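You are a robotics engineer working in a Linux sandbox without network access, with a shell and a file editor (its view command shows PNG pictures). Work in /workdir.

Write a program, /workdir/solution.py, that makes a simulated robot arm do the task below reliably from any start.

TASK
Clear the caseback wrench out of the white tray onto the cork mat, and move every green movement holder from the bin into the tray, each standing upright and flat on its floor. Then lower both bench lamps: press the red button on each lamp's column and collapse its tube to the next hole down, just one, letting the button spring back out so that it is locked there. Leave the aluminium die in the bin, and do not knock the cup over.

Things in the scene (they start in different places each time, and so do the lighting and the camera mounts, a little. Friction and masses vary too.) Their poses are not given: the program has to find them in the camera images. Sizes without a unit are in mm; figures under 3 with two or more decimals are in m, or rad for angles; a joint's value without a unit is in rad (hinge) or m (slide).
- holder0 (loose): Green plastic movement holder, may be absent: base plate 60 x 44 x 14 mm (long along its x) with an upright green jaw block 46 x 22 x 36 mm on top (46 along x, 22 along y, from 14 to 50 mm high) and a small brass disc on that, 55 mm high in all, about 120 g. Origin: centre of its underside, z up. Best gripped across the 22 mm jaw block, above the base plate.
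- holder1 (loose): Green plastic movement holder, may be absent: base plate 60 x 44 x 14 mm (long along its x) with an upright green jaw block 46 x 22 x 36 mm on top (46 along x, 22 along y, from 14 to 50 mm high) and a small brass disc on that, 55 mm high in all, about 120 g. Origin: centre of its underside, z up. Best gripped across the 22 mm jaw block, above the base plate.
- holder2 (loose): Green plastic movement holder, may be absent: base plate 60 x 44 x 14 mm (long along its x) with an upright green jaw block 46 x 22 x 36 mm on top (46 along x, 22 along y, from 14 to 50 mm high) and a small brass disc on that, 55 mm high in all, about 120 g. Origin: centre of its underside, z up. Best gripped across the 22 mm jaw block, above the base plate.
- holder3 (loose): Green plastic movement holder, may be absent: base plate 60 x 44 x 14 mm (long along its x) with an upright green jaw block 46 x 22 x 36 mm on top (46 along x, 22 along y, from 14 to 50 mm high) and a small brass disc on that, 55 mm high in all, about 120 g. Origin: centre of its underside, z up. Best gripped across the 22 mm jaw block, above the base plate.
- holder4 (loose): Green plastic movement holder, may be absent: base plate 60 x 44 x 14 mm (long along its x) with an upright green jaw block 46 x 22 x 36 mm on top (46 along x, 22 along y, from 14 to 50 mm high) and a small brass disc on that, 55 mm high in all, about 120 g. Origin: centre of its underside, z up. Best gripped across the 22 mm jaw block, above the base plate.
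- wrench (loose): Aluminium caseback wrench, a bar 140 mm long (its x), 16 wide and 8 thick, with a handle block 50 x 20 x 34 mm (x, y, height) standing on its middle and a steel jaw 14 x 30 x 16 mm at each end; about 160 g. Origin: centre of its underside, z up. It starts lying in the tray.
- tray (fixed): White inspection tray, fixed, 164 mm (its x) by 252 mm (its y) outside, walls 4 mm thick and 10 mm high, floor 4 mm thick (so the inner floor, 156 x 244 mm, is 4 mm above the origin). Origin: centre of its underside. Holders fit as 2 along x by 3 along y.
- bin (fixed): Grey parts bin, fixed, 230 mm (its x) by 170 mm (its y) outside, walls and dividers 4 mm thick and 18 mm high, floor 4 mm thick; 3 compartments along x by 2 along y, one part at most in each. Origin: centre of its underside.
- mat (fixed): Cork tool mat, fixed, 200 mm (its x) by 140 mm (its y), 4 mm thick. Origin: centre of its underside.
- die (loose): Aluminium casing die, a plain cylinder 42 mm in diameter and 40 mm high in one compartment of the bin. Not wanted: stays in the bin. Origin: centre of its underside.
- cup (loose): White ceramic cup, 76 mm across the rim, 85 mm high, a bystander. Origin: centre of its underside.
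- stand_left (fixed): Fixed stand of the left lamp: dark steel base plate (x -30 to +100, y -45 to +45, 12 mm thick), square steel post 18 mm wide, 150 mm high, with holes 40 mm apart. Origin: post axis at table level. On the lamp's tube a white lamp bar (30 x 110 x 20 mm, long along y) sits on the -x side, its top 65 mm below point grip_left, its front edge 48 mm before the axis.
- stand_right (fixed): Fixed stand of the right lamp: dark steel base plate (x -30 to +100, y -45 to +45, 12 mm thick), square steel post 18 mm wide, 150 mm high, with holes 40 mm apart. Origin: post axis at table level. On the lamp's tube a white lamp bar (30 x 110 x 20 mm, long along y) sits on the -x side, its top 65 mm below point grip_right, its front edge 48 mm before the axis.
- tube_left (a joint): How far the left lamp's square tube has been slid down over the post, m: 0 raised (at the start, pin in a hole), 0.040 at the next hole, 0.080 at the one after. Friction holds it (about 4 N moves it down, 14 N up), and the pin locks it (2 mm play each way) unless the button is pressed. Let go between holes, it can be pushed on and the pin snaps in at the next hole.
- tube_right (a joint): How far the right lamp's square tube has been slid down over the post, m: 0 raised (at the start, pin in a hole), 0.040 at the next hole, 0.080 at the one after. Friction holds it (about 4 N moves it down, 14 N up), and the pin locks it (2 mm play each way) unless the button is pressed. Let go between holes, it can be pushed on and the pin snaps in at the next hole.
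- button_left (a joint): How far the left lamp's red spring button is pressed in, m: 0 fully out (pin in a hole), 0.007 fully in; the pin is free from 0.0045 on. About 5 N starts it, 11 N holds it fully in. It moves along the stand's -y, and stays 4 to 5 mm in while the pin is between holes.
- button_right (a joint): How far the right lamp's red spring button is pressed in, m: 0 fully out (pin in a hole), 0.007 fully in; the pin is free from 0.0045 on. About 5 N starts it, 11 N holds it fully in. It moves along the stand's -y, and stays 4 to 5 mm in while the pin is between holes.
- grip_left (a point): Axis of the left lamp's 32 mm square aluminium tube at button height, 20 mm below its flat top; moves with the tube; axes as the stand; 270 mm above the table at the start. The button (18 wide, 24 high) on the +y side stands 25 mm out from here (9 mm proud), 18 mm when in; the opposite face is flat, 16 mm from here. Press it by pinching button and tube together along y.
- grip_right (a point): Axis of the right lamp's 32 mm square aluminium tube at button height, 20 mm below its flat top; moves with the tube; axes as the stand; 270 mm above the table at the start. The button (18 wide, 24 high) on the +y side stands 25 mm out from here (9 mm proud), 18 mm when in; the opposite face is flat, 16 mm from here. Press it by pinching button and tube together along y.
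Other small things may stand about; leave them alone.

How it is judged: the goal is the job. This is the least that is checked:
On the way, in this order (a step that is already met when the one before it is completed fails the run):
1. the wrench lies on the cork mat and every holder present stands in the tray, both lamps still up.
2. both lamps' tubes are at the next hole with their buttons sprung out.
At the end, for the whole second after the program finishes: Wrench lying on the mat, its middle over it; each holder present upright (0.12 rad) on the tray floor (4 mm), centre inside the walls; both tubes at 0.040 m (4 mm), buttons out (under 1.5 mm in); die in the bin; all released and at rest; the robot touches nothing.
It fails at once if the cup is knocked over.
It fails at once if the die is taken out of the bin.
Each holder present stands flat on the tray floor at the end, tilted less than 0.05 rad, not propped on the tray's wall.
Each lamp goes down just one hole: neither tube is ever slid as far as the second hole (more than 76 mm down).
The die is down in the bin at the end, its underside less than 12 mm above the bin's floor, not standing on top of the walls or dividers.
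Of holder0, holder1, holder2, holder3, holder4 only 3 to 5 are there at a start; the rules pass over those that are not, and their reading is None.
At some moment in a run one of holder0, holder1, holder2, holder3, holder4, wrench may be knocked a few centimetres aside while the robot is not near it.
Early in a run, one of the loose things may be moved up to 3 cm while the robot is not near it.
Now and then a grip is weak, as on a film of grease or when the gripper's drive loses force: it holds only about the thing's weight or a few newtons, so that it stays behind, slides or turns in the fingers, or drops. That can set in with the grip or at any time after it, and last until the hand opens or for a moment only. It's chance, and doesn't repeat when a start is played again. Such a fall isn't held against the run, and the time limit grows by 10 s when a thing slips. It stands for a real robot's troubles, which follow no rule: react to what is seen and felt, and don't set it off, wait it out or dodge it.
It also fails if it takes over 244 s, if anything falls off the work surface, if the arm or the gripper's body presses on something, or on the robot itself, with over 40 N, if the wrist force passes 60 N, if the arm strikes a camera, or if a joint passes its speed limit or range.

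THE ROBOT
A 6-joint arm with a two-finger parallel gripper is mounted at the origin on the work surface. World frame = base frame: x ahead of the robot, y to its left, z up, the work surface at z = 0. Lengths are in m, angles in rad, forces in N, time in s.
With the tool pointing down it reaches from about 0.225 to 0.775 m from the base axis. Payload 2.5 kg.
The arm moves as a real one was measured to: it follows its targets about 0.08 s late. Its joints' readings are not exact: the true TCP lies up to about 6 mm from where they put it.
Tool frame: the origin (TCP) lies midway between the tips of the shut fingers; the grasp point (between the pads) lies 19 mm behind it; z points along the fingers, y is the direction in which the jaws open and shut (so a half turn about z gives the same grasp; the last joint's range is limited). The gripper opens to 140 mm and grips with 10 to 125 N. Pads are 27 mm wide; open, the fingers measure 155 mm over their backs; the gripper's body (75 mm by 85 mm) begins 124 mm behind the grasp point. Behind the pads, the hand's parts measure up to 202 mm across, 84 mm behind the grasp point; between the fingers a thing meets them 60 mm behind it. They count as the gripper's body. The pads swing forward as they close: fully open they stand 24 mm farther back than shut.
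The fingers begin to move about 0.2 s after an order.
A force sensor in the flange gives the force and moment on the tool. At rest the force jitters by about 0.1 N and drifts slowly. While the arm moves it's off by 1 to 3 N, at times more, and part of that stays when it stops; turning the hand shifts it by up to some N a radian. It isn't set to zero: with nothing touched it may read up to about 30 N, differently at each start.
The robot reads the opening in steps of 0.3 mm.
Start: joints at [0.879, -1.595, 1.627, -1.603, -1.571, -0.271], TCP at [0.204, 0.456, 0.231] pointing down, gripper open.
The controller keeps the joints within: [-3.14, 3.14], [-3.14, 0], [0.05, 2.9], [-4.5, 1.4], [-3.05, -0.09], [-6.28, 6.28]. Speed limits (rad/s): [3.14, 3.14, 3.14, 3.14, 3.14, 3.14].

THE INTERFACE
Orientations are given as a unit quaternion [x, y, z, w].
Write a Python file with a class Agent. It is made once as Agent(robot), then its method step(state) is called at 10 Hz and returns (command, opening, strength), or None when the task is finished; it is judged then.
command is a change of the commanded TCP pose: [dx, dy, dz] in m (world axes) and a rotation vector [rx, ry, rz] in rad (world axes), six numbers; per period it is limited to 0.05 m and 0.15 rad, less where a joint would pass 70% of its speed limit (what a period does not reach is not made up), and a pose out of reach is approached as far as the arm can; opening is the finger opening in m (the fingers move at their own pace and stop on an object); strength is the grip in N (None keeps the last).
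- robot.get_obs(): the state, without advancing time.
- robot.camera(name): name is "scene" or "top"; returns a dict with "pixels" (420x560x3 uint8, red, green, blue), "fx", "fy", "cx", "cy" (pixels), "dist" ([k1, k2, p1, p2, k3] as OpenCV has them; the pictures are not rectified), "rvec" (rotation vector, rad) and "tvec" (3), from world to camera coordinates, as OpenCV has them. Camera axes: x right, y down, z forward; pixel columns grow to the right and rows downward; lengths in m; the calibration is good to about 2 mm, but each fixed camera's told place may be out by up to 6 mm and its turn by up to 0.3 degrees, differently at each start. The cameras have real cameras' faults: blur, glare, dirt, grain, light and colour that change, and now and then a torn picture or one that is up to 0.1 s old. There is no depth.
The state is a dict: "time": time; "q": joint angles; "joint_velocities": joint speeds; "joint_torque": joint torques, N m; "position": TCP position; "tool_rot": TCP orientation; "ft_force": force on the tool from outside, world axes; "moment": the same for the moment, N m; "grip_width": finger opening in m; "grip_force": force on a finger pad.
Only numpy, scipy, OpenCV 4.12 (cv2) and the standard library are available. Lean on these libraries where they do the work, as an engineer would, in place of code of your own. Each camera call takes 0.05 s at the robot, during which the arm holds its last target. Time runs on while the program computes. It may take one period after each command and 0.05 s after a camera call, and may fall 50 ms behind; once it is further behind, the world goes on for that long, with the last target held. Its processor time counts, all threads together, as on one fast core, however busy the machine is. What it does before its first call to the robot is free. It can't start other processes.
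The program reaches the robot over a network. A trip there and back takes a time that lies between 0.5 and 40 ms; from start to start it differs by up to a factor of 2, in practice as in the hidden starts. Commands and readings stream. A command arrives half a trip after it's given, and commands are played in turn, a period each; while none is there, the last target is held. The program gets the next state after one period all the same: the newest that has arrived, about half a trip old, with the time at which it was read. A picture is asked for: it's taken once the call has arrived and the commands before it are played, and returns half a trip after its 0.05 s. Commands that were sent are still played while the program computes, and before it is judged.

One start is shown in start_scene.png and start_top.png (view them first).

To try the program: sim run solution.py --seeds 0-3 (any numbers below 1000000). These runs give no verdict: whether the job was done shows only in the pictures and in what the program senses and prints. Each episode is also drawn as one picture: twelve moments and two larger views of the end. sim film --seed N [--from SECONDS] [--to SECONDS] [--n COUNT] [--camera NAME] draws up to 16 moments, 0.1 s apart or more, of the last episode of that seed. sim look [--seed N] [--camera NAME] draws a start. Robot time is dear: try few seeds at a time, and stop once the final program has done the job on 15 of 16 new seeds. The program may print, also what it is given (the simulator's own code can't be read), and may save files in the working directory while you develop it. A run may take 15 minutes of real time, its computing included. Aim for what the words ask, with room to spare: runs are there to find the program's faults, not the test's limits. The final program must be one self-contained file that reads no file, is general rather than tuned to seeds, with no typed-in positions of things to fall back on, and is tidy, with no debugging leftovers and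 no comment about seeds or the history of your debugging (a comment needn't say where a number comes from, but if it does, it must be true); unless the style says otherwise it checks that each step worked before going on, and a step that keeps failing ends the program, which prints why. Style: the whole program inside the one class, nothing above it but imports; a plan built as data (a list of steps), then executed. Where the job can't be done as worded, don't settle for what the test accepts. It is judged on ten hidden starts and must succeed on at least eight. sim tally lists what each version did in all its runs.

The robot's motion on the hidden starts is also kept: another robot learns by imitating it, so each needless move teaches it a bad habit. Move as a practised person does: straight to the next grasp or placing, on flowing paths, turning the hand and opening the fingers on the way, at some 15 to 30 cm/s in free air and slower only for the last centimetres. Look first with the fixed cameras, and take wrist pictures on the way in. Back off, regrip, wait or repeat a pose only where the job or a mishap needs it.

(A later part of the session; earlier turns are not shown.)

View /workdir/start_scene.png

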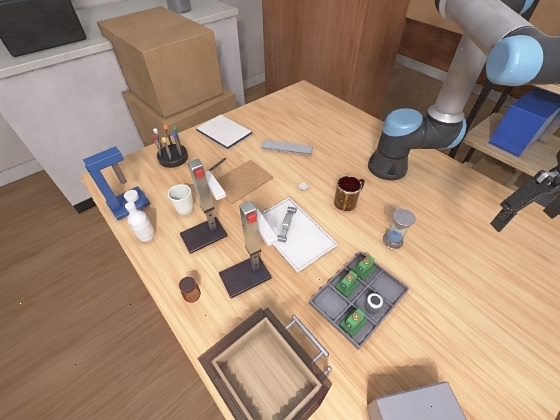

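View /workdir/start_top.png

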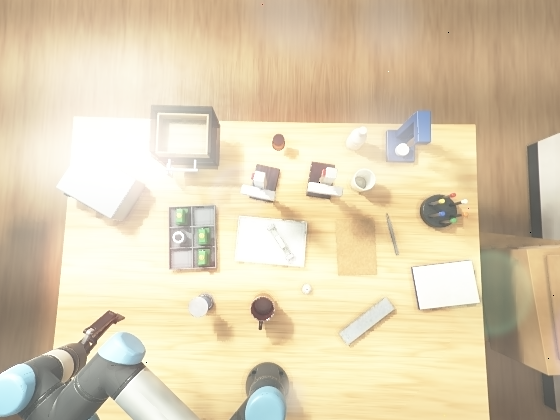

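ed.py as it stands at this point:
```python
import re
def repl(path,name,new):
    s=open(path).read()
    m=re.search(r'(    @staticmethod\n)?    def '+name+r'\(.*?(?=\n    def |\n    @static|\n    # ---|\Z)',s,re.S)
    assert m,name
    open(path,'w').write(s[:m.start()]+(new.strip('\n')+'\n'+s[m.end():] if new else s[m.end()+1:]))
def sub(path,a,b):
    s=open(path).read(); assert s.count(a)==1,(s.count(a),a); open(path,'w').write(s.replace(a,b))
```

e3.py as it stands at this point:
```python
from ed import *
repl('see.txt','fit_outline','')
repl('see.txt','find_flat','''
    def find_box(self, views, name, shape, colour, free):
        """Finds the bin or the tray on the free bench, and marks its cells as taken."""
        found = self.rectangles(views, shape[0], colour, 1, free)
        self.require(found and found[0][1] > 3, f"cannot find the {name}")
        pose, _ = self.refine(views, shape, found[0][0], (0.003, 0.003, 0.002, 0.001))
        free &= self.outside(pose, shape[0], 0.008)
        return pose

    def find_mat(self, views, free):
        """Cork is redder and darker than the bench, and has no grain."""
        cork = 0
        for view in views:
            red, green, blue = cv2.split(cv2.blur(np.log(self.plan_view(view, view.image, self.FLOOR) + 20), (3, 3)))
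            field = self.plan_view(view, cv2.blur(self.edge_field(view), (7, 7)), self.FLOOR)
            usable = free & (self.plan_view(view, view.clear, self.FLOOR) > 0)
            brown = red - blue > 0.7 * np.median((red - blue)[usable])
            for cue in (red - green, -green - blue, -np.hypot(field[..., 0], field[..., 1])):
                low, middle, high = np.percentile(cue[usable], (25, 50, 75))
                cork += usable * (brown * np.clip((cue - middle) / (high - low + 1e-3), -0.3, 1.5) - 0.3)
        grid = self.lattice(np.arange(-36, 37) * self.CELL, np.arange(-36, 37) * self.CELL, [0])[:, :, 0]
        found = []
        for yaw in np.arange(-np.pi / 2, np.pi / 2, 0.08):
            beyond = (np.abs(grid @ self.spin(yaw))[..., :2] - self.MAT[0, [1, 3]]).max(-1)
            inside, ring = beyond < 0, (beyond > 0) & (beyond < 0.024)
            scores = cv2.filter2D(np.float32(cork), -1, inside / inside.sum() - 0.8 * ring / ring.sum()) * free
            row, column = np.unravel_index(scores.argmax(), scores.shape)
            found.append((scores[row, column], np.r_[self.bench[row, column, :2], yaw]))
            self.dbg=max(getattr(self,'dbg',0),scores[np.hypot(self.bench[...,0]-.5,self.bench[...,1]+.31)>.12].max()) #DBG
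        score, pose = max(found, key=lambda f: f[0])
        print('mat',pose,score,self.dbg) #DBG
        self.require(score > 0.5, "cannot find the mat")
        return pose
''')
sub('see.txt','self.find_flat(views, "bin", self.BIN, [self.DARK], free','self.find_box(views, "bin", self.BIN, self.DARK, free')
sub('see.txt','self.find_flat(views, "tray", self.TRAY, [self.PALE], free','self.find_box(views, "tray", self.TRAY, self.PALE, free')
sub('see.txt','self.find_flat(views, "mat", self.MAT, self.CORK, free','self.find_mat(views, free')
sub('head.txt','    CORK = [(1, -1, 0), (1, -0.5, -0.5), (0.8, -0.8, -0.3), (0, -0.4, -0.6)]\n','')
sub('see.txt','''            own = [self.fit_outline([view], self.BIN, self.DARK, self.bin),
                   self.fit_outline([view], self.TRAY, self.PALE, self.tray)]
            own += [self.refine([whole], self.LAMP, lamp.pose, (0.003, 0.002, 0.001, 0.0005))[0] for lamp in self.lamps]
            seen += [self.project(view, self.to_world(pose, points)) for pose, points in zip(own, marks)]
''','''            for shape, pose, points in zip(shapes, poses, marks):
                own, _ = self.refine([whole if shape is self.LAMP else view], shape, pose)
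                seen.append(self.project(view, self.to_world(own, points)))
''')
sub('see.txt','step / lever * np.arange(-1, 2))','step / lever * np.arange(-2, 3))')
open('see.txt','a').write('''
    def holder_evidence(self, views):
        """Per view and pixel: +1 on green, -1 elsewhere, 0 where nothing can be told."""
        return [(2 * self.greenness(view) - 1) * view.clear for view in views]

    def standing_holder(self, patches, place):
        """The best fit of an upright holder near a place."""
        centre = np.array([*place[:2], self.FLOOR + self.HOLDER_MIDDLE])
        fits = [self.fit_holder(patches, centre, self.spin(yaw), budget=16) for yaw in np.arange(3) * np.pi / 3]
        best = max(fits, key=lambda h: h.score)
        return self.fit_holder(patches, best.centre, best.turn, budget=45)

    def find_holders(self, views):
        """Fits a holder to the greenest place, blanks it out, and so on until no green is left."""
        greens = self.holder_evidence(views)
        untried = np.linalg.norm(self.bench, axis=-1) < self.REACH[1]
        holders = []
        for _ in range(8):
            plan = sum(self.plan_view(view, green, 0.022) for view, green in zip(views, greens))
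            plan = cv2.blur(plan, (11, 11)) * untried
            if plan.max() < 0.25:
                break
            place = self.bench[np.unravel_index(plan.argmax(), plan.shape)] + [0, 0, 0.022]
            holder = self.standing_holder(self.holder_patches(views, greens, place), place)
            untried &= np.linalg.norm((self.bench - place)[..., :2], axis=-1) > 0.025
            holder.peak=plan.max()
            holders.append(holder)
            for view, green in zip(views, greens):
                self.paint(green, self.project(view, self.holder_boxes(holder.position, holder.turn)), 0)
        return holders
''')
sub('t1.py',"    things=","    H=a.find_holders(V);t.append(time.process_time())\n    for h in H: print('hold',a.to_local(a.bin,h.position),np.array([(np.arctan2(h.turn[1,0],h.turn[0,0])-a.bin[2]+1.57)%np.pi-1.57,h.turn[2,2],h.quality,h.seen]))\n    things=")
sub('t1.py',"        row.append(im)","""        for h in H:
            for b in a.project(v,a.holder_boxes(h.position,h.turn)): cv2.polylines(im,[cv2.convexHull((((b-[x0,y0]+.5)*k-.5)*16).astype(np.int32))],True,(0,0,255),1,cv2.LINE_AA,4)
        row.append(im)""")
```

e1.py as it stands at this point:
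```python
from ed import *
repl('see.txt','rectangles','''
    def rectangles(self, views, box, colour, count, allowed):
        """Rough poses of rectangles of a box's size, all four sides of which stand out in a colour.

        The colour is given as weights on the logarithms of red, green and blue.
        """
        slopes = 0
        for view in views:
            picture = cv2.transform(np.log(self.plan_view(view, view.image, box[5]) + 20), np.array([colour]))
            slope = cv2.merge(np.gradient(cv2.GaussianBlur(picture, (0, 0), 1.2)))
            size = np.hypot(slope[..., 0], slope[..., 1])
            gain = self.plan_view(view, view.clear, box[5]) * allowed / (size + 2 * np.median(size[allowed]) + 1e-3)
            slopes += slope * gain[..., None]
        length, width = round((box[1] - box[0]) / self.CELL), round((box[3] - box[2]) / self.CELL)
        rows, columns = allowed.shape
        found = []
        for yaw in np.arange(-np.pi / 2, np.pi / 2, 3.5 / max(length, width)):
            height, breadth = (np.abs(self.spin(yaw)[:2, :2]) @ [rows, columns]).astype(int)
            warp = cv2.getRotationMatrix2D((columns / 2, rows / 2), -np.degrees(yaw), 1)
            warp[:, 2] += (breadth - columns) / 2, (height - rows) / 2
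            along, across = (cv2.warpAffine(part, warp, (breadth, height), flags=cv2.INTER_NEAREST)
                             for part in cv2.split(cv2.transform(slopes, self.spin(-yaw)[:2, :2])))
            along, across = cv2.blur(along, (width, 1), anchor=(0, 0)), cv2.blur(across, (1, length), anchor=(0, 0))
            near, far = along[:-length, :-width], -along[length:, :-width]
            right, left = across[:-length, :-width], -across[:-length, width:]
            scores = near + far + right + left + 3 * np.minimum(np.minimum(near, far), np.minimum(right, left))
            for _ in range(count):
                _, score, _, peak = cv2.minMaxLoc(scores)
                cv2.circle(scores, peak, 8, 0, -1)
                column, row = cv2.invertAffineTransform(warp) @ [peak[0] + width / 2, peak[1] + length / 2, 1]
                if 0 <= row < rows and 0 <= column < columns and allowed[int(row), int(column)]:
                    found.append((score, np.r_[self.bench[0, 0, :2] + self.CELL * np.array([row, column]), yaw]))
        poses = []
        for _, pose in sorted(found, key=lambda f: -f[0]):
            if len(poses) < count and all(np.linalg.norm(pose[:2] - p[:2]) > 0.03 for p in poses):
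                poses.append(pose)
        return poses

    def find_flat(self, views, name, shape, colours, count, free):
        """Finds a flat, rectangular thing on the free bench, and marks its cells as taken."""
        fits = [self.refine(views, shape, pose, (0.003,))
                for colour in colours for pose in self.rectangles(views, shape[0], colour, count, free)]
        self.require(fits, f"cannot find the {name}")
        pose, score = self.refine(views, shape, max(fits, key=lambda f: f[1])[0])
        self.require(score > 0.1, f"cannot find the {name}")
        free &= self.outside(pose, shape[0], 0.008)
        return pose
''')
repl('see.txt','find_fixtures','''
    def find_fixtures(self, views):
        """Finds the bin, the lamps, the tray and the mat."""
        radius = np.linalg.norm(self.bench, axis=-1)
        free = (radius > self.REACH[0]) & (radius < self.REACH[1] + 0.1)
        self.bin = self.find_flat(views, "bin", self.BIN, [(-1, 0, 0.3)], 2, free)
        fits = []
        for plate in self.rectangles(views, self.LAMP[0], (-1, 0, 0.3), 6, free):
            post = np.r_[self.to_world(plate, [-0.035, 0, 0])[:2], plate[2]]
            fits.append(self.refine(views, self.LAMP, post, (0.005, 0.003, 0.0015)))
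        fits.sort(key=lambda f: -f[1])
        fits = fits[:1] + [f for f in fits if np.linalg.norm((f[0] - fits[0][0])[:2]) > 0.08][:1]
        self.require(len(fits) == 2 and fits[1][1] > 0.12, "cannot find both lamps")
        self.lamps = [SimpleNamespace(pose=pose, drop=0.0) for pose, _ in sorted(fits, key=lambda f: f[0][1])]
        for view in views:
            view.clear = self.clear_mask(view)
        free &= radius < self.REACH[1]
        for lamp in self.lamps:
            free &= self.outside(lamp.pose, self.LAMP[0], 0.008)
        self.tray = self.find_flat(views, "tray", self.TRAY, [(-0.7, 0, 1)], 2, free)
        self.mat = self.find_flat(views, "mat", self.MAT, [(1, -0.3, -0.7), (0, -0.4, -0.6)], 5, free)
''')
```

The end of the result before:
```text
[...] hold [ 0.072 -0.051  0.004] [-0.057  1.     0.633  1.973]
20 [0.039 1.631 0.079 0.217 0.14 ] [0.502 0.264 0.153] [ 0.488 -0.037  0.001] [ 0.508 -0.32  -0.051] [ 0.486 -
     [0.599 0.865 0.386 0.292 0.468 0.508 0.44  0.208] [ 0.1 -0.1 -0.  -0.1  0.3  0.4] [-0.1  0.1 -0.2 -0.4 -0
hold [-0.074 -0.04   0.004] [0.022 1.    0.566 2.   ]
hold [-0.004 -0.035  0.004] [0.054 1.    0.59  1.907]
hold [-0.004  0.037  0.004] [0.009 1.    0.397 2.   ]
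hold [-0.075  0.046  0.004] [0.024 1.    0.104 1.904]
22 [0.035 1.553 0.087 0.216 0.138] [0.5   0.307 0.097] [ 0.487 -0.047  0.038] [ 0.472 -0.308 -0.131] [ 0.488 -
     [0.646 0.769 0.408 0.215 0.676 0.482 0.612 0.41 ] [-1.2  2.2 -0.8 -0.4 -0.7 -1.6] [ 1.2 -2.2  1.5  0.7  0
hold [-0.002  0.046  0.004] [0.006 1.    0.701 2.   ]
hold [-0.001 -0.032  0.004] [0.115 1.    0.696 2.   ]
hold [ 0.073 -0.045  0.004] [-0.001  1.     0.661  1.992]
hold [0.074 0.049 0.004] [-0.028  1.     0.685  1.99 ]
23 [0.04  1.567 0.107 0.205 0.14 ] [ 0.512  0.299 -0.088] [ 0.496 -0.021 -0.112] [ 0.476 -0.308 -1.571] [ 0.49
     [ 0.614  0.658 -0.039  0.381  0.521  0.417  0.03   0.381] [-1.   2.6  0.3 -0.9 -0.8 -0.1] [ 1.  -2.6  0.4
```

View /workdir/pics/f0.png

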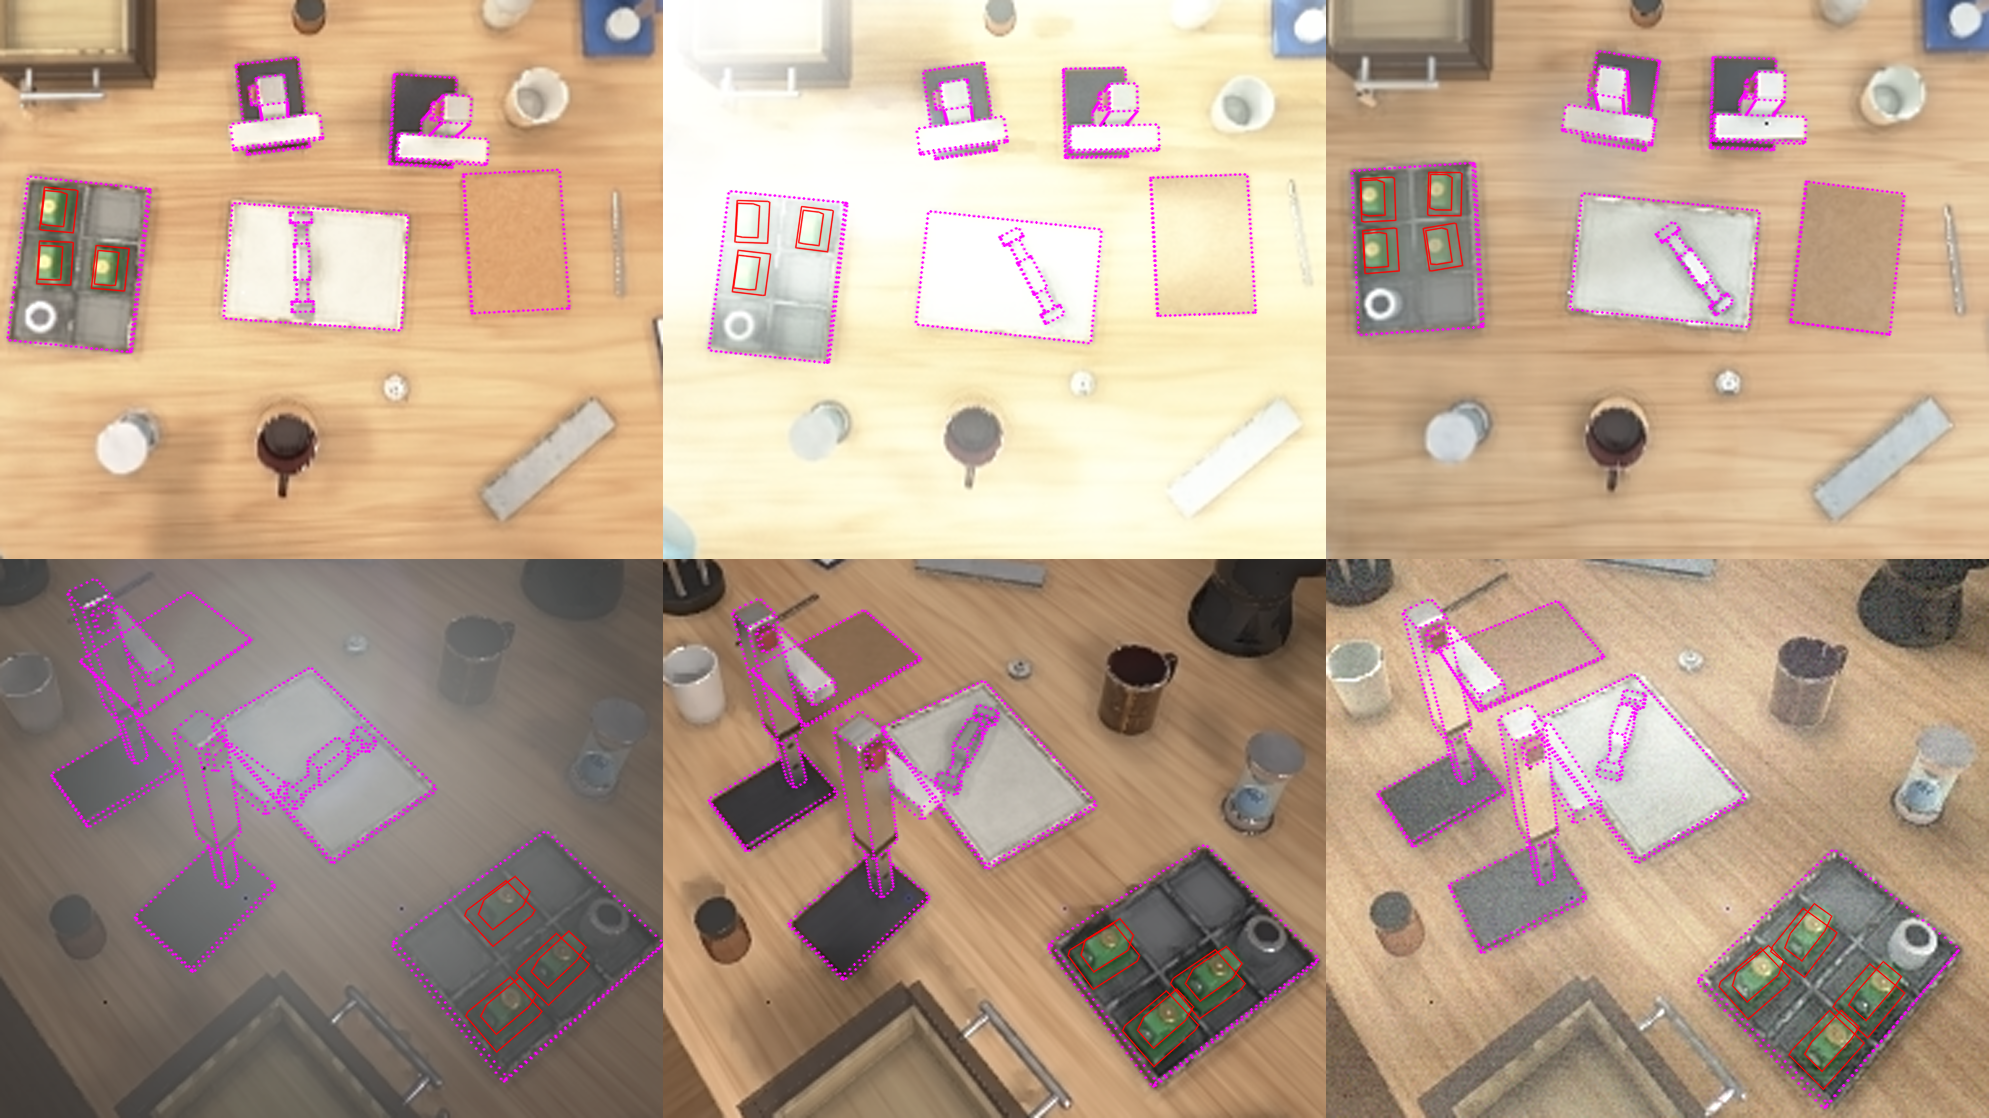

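```bash
cd /workdir; cat > e4.py <<'E'
from ed import *
repl('see.txt','find_mat','''
    def find_mat(self, views, free):
        """Cork is redder and darker than the bench, and has neither grain nor sharp edges in it."""
        cork, sightings = 0, 0
        for view in views:
            red, green, blue = cv2.split(cv2.blur(np.log(self.plan_view(view, view.image, self.FLOOR) + 20), (3, 3)))
            field = self.plan_view(view, cv2.blur(self.edge_field(view), (7, 7)), self.FLOOR)
            usable = free & (self.plan_view(view, cv2.erode(view.clear, np.ones((5, 5))), self.FLOOR) > 0)
            plain = ((red - blue > 0.7 * np.median((red - blue)[usable]))
                     & (green > np.median(green[usable]) - 0.6)
                     & (cv2.morphologyEx(green, cv2.MORPH_GRADIENT, np.ones((5, 5))) < 0.3))
            sightings += usable
            for cue in (red - green, -green - blue, -np.hypot(field[..., 0], field[..., 1])):
                low, middle, high = np.percentile(cue[usable], (25, 50, 75))
                cork += usable * np.where(plain, np.clip((cue - middle) / (high - low + 1e-3), -0.5, 1.2), -0.3)
        cork = np.float32(cork / np.maximum(sightings, 1))
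        grid = self.lattice(np.arange(-36, 37) * self.CELL, np.arange(-36, 37) * self.CELL, [0])[:, :, 0]
        found = []
        for yaw in np.arange(-np.pi / 2, np.pi / 2, 0.1):
            beyond = (np.abs(grid @ self.spin(yaw))[..., :2] - self.MAT[0, [1, 3]]).max(-1)
            inside, ring = beyond < 0, (beyond > 0) & (beyond < 0.024)
            scores = cv2.filter2D(cork, -1, np.float32(inside / inside.sum() - 0.8 * ring / ring.sum())) * free
            row, column = np.unravel_index(scores.argmax(), scores.shape)
            found.append((scores[row, column], np.r_[self.bench[row, column, :2], yaw]))
            self.dbg=max(getattr(self,'dbg',0),scores[np.hypot(self.bench[...,0]-.5,self.bench[...,1]+.31)>.12].max()) #DBG
        score, pose = max(found, key=lambda f: f[0])
        print('mat',pose,score,self.dbg,self.refine(views, self.MAT, pose, (0.003, 0.002))) #DBG
        self.require(score > 0.4, "cannot find the mat")
        return self.refine(views, self.MAT, pose, (0.003, 0.002))[0]
''')
sub('see.txt','''for yaw in np.arange(-np.pi / 2, np.pi / 2, 3.5 / max(length, width)):''','''for yaw in np.arange(-np.pi / 4, np.pi / 4, 3 / max(length, width)):''')
E
python3 e4.py; python3 t1.py 22 21 2 8 0 1 3 4 5 6 7 $(seq 9 20) 23 > o.txt; grep ^mat o.txt; tail -2 o.txt
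```

View /workdir/pics/f0.png

View /workdir/pics/g.png

```text
mat [ 0.472 -0.308 -0.071] 1.8515543 1.0064214 (array([ 0.469, -0.314, -0.151]), np.float64(0.48149724924786486))
mat [ 0.576 -0.34  -1.571] 1.7171413 1.2997236 (array([ 0.586, -0.334, -1.531]), np.float64(0.21640916759625967))
mat [ 0.492 -0.304 -0.171] 2.1922724 0.8982813 (array([ 0.49 , -0.307, -0.091]), np.float64(0.3911922920811497))
mat [ 0.48  -0.316 -0.071] 2.3934011 0.99268246 (array([ 0.479, -0.316, -0.071]), np.float64(0.5213099990612178))
mat [ 0.508 -0.304 -0.171] 1.2676528 0.8986232 (array([ 0.505, -0.301, -0.141]), np.float64(0.4643831263819628))
mat [ 0.504 -0.32   0.029] 1.7989609 1.0827798 (array([ 0.496, -0.32 , -0.021]), np.float64(0.4008272854190929))
mat [ 0.512 -0.328 -0.071] 2.5982516 0.84742135 (array([ 0.515, -0.33 ,  0.009]), np.float64(0.6025405002976112))
mat [ 0.52  -0.312  0.029] 2.198307 0.9313033 (array([ 0.517, -0.312, -0.011]), np.float64(0.5340768701506028))
mat [ 0.468 -0.296 -0.071] 1.751405 1.1780745 (array([ 0.468, -0.297, -0.071]), np.float64(0.3053722021425523))
mat [ 0.508 -0.328 -0.071] 1.5594538 0.8929315 (array([ 0.51 , -0.328,  0.029]), np.float64(0.37425090164893415))
mat [ 0.52  -0.316 -0.071] 2.1618931 1.0358007 (array([ 0.515, -0.316, -0.091]), np.float64(0.49907771023837005))
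mat [ 0.472 -0.32  -0.171] 1.3056277 0.9217014 (array([ 0.473, -0.315, -0.141]), np.float64(0.2834048375223536))
mat [ 0.5   -0.3   -0.071] 1.8139626 1.0199573 (array([ 0.499, -0.297, -0.041]), np.float64(0.40528888124408147))
mat [ 0.528 -0.312  0.029] 1.1628283 0.8846263 (array([ 0.522, -0.312, -0.001]), np.float64(0.6283581102049196))
mat [ 0.516 -0.304  0.329] 1.4366281 0.82043356 (array([ 0.512, -0.303,  0.229]), np.float64(0.16318612940171184))
mat [ 0.528 -0.304  0.029] 1.8764951 1.1802468 (array([ 0.524, -0.299,  0.059]), np.float64(0.3952346937776191))
mat [ 0.492 -0.308 -0.171] 1.5341157 1.0130842 (array([ 0.492, -0.311, -0.131]), np.float64(0.282222398054371))
mat [ 0.472 -0.328 -1.471] 1.8442788 0.8538494 (array([ 0.467, -0.328, -1.471]), np.float64(0.3531140319140139))
mat [ 0.472 -0.308  0.029] 1.2305462 0.8967391 (array([ 0.476, -0.31 ,  0.059]), np.float64(0.2629896893876656))
mat [ 0.512 -0.324  0.029] 1.7804478 0.70062345 (array([ 0.504, -0.324, -0.001]), np.float64(0.37441476513839667))
mat [ 0.496 -0.316  0.129] 1.8258615 1.0564814 (array([ 0.501, -0.32 ,  0.069]), np.float64(0.4034367760666177))
mat [ 0.488 -0.308  0.029] 1.1943703 0.8150867 (array([ 0.492, -0.298,  0.019]), np.float64(0.4587927731600675))
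mat [ 0.508 -0.324 -0.071] 2.0261147 0.7895749 (array([ 0.509, -0.32 , -0.071]), np.float64(0.4362424820188492))
mat [ 0.512 -0.312 -0.071] 1.9876922 1.1190097 (array([ 0.509, -0.315, -0.041]), np.float64(0.37878103244446987))
23 [0.053 1.517 0.107 0.279 0.181] [ 0.512  0.299 -0.087] [ 0.496 -0.021 -0.11 ] [ 0.509 -0.315 -0.041] [ 0.498 -0.001  0.843] [ 0.681 -0.15   0.116] [ 0.675  0.045 -0.063]
     [0.617 0.659 0.255 0.381 0.524 0.413 0.321 0.376] [-0.9  2.5  0.1 -0.9 -0.8 -0.1] [ 0.9 -2.5  0.7  0.1  0.6 -0.9]
```

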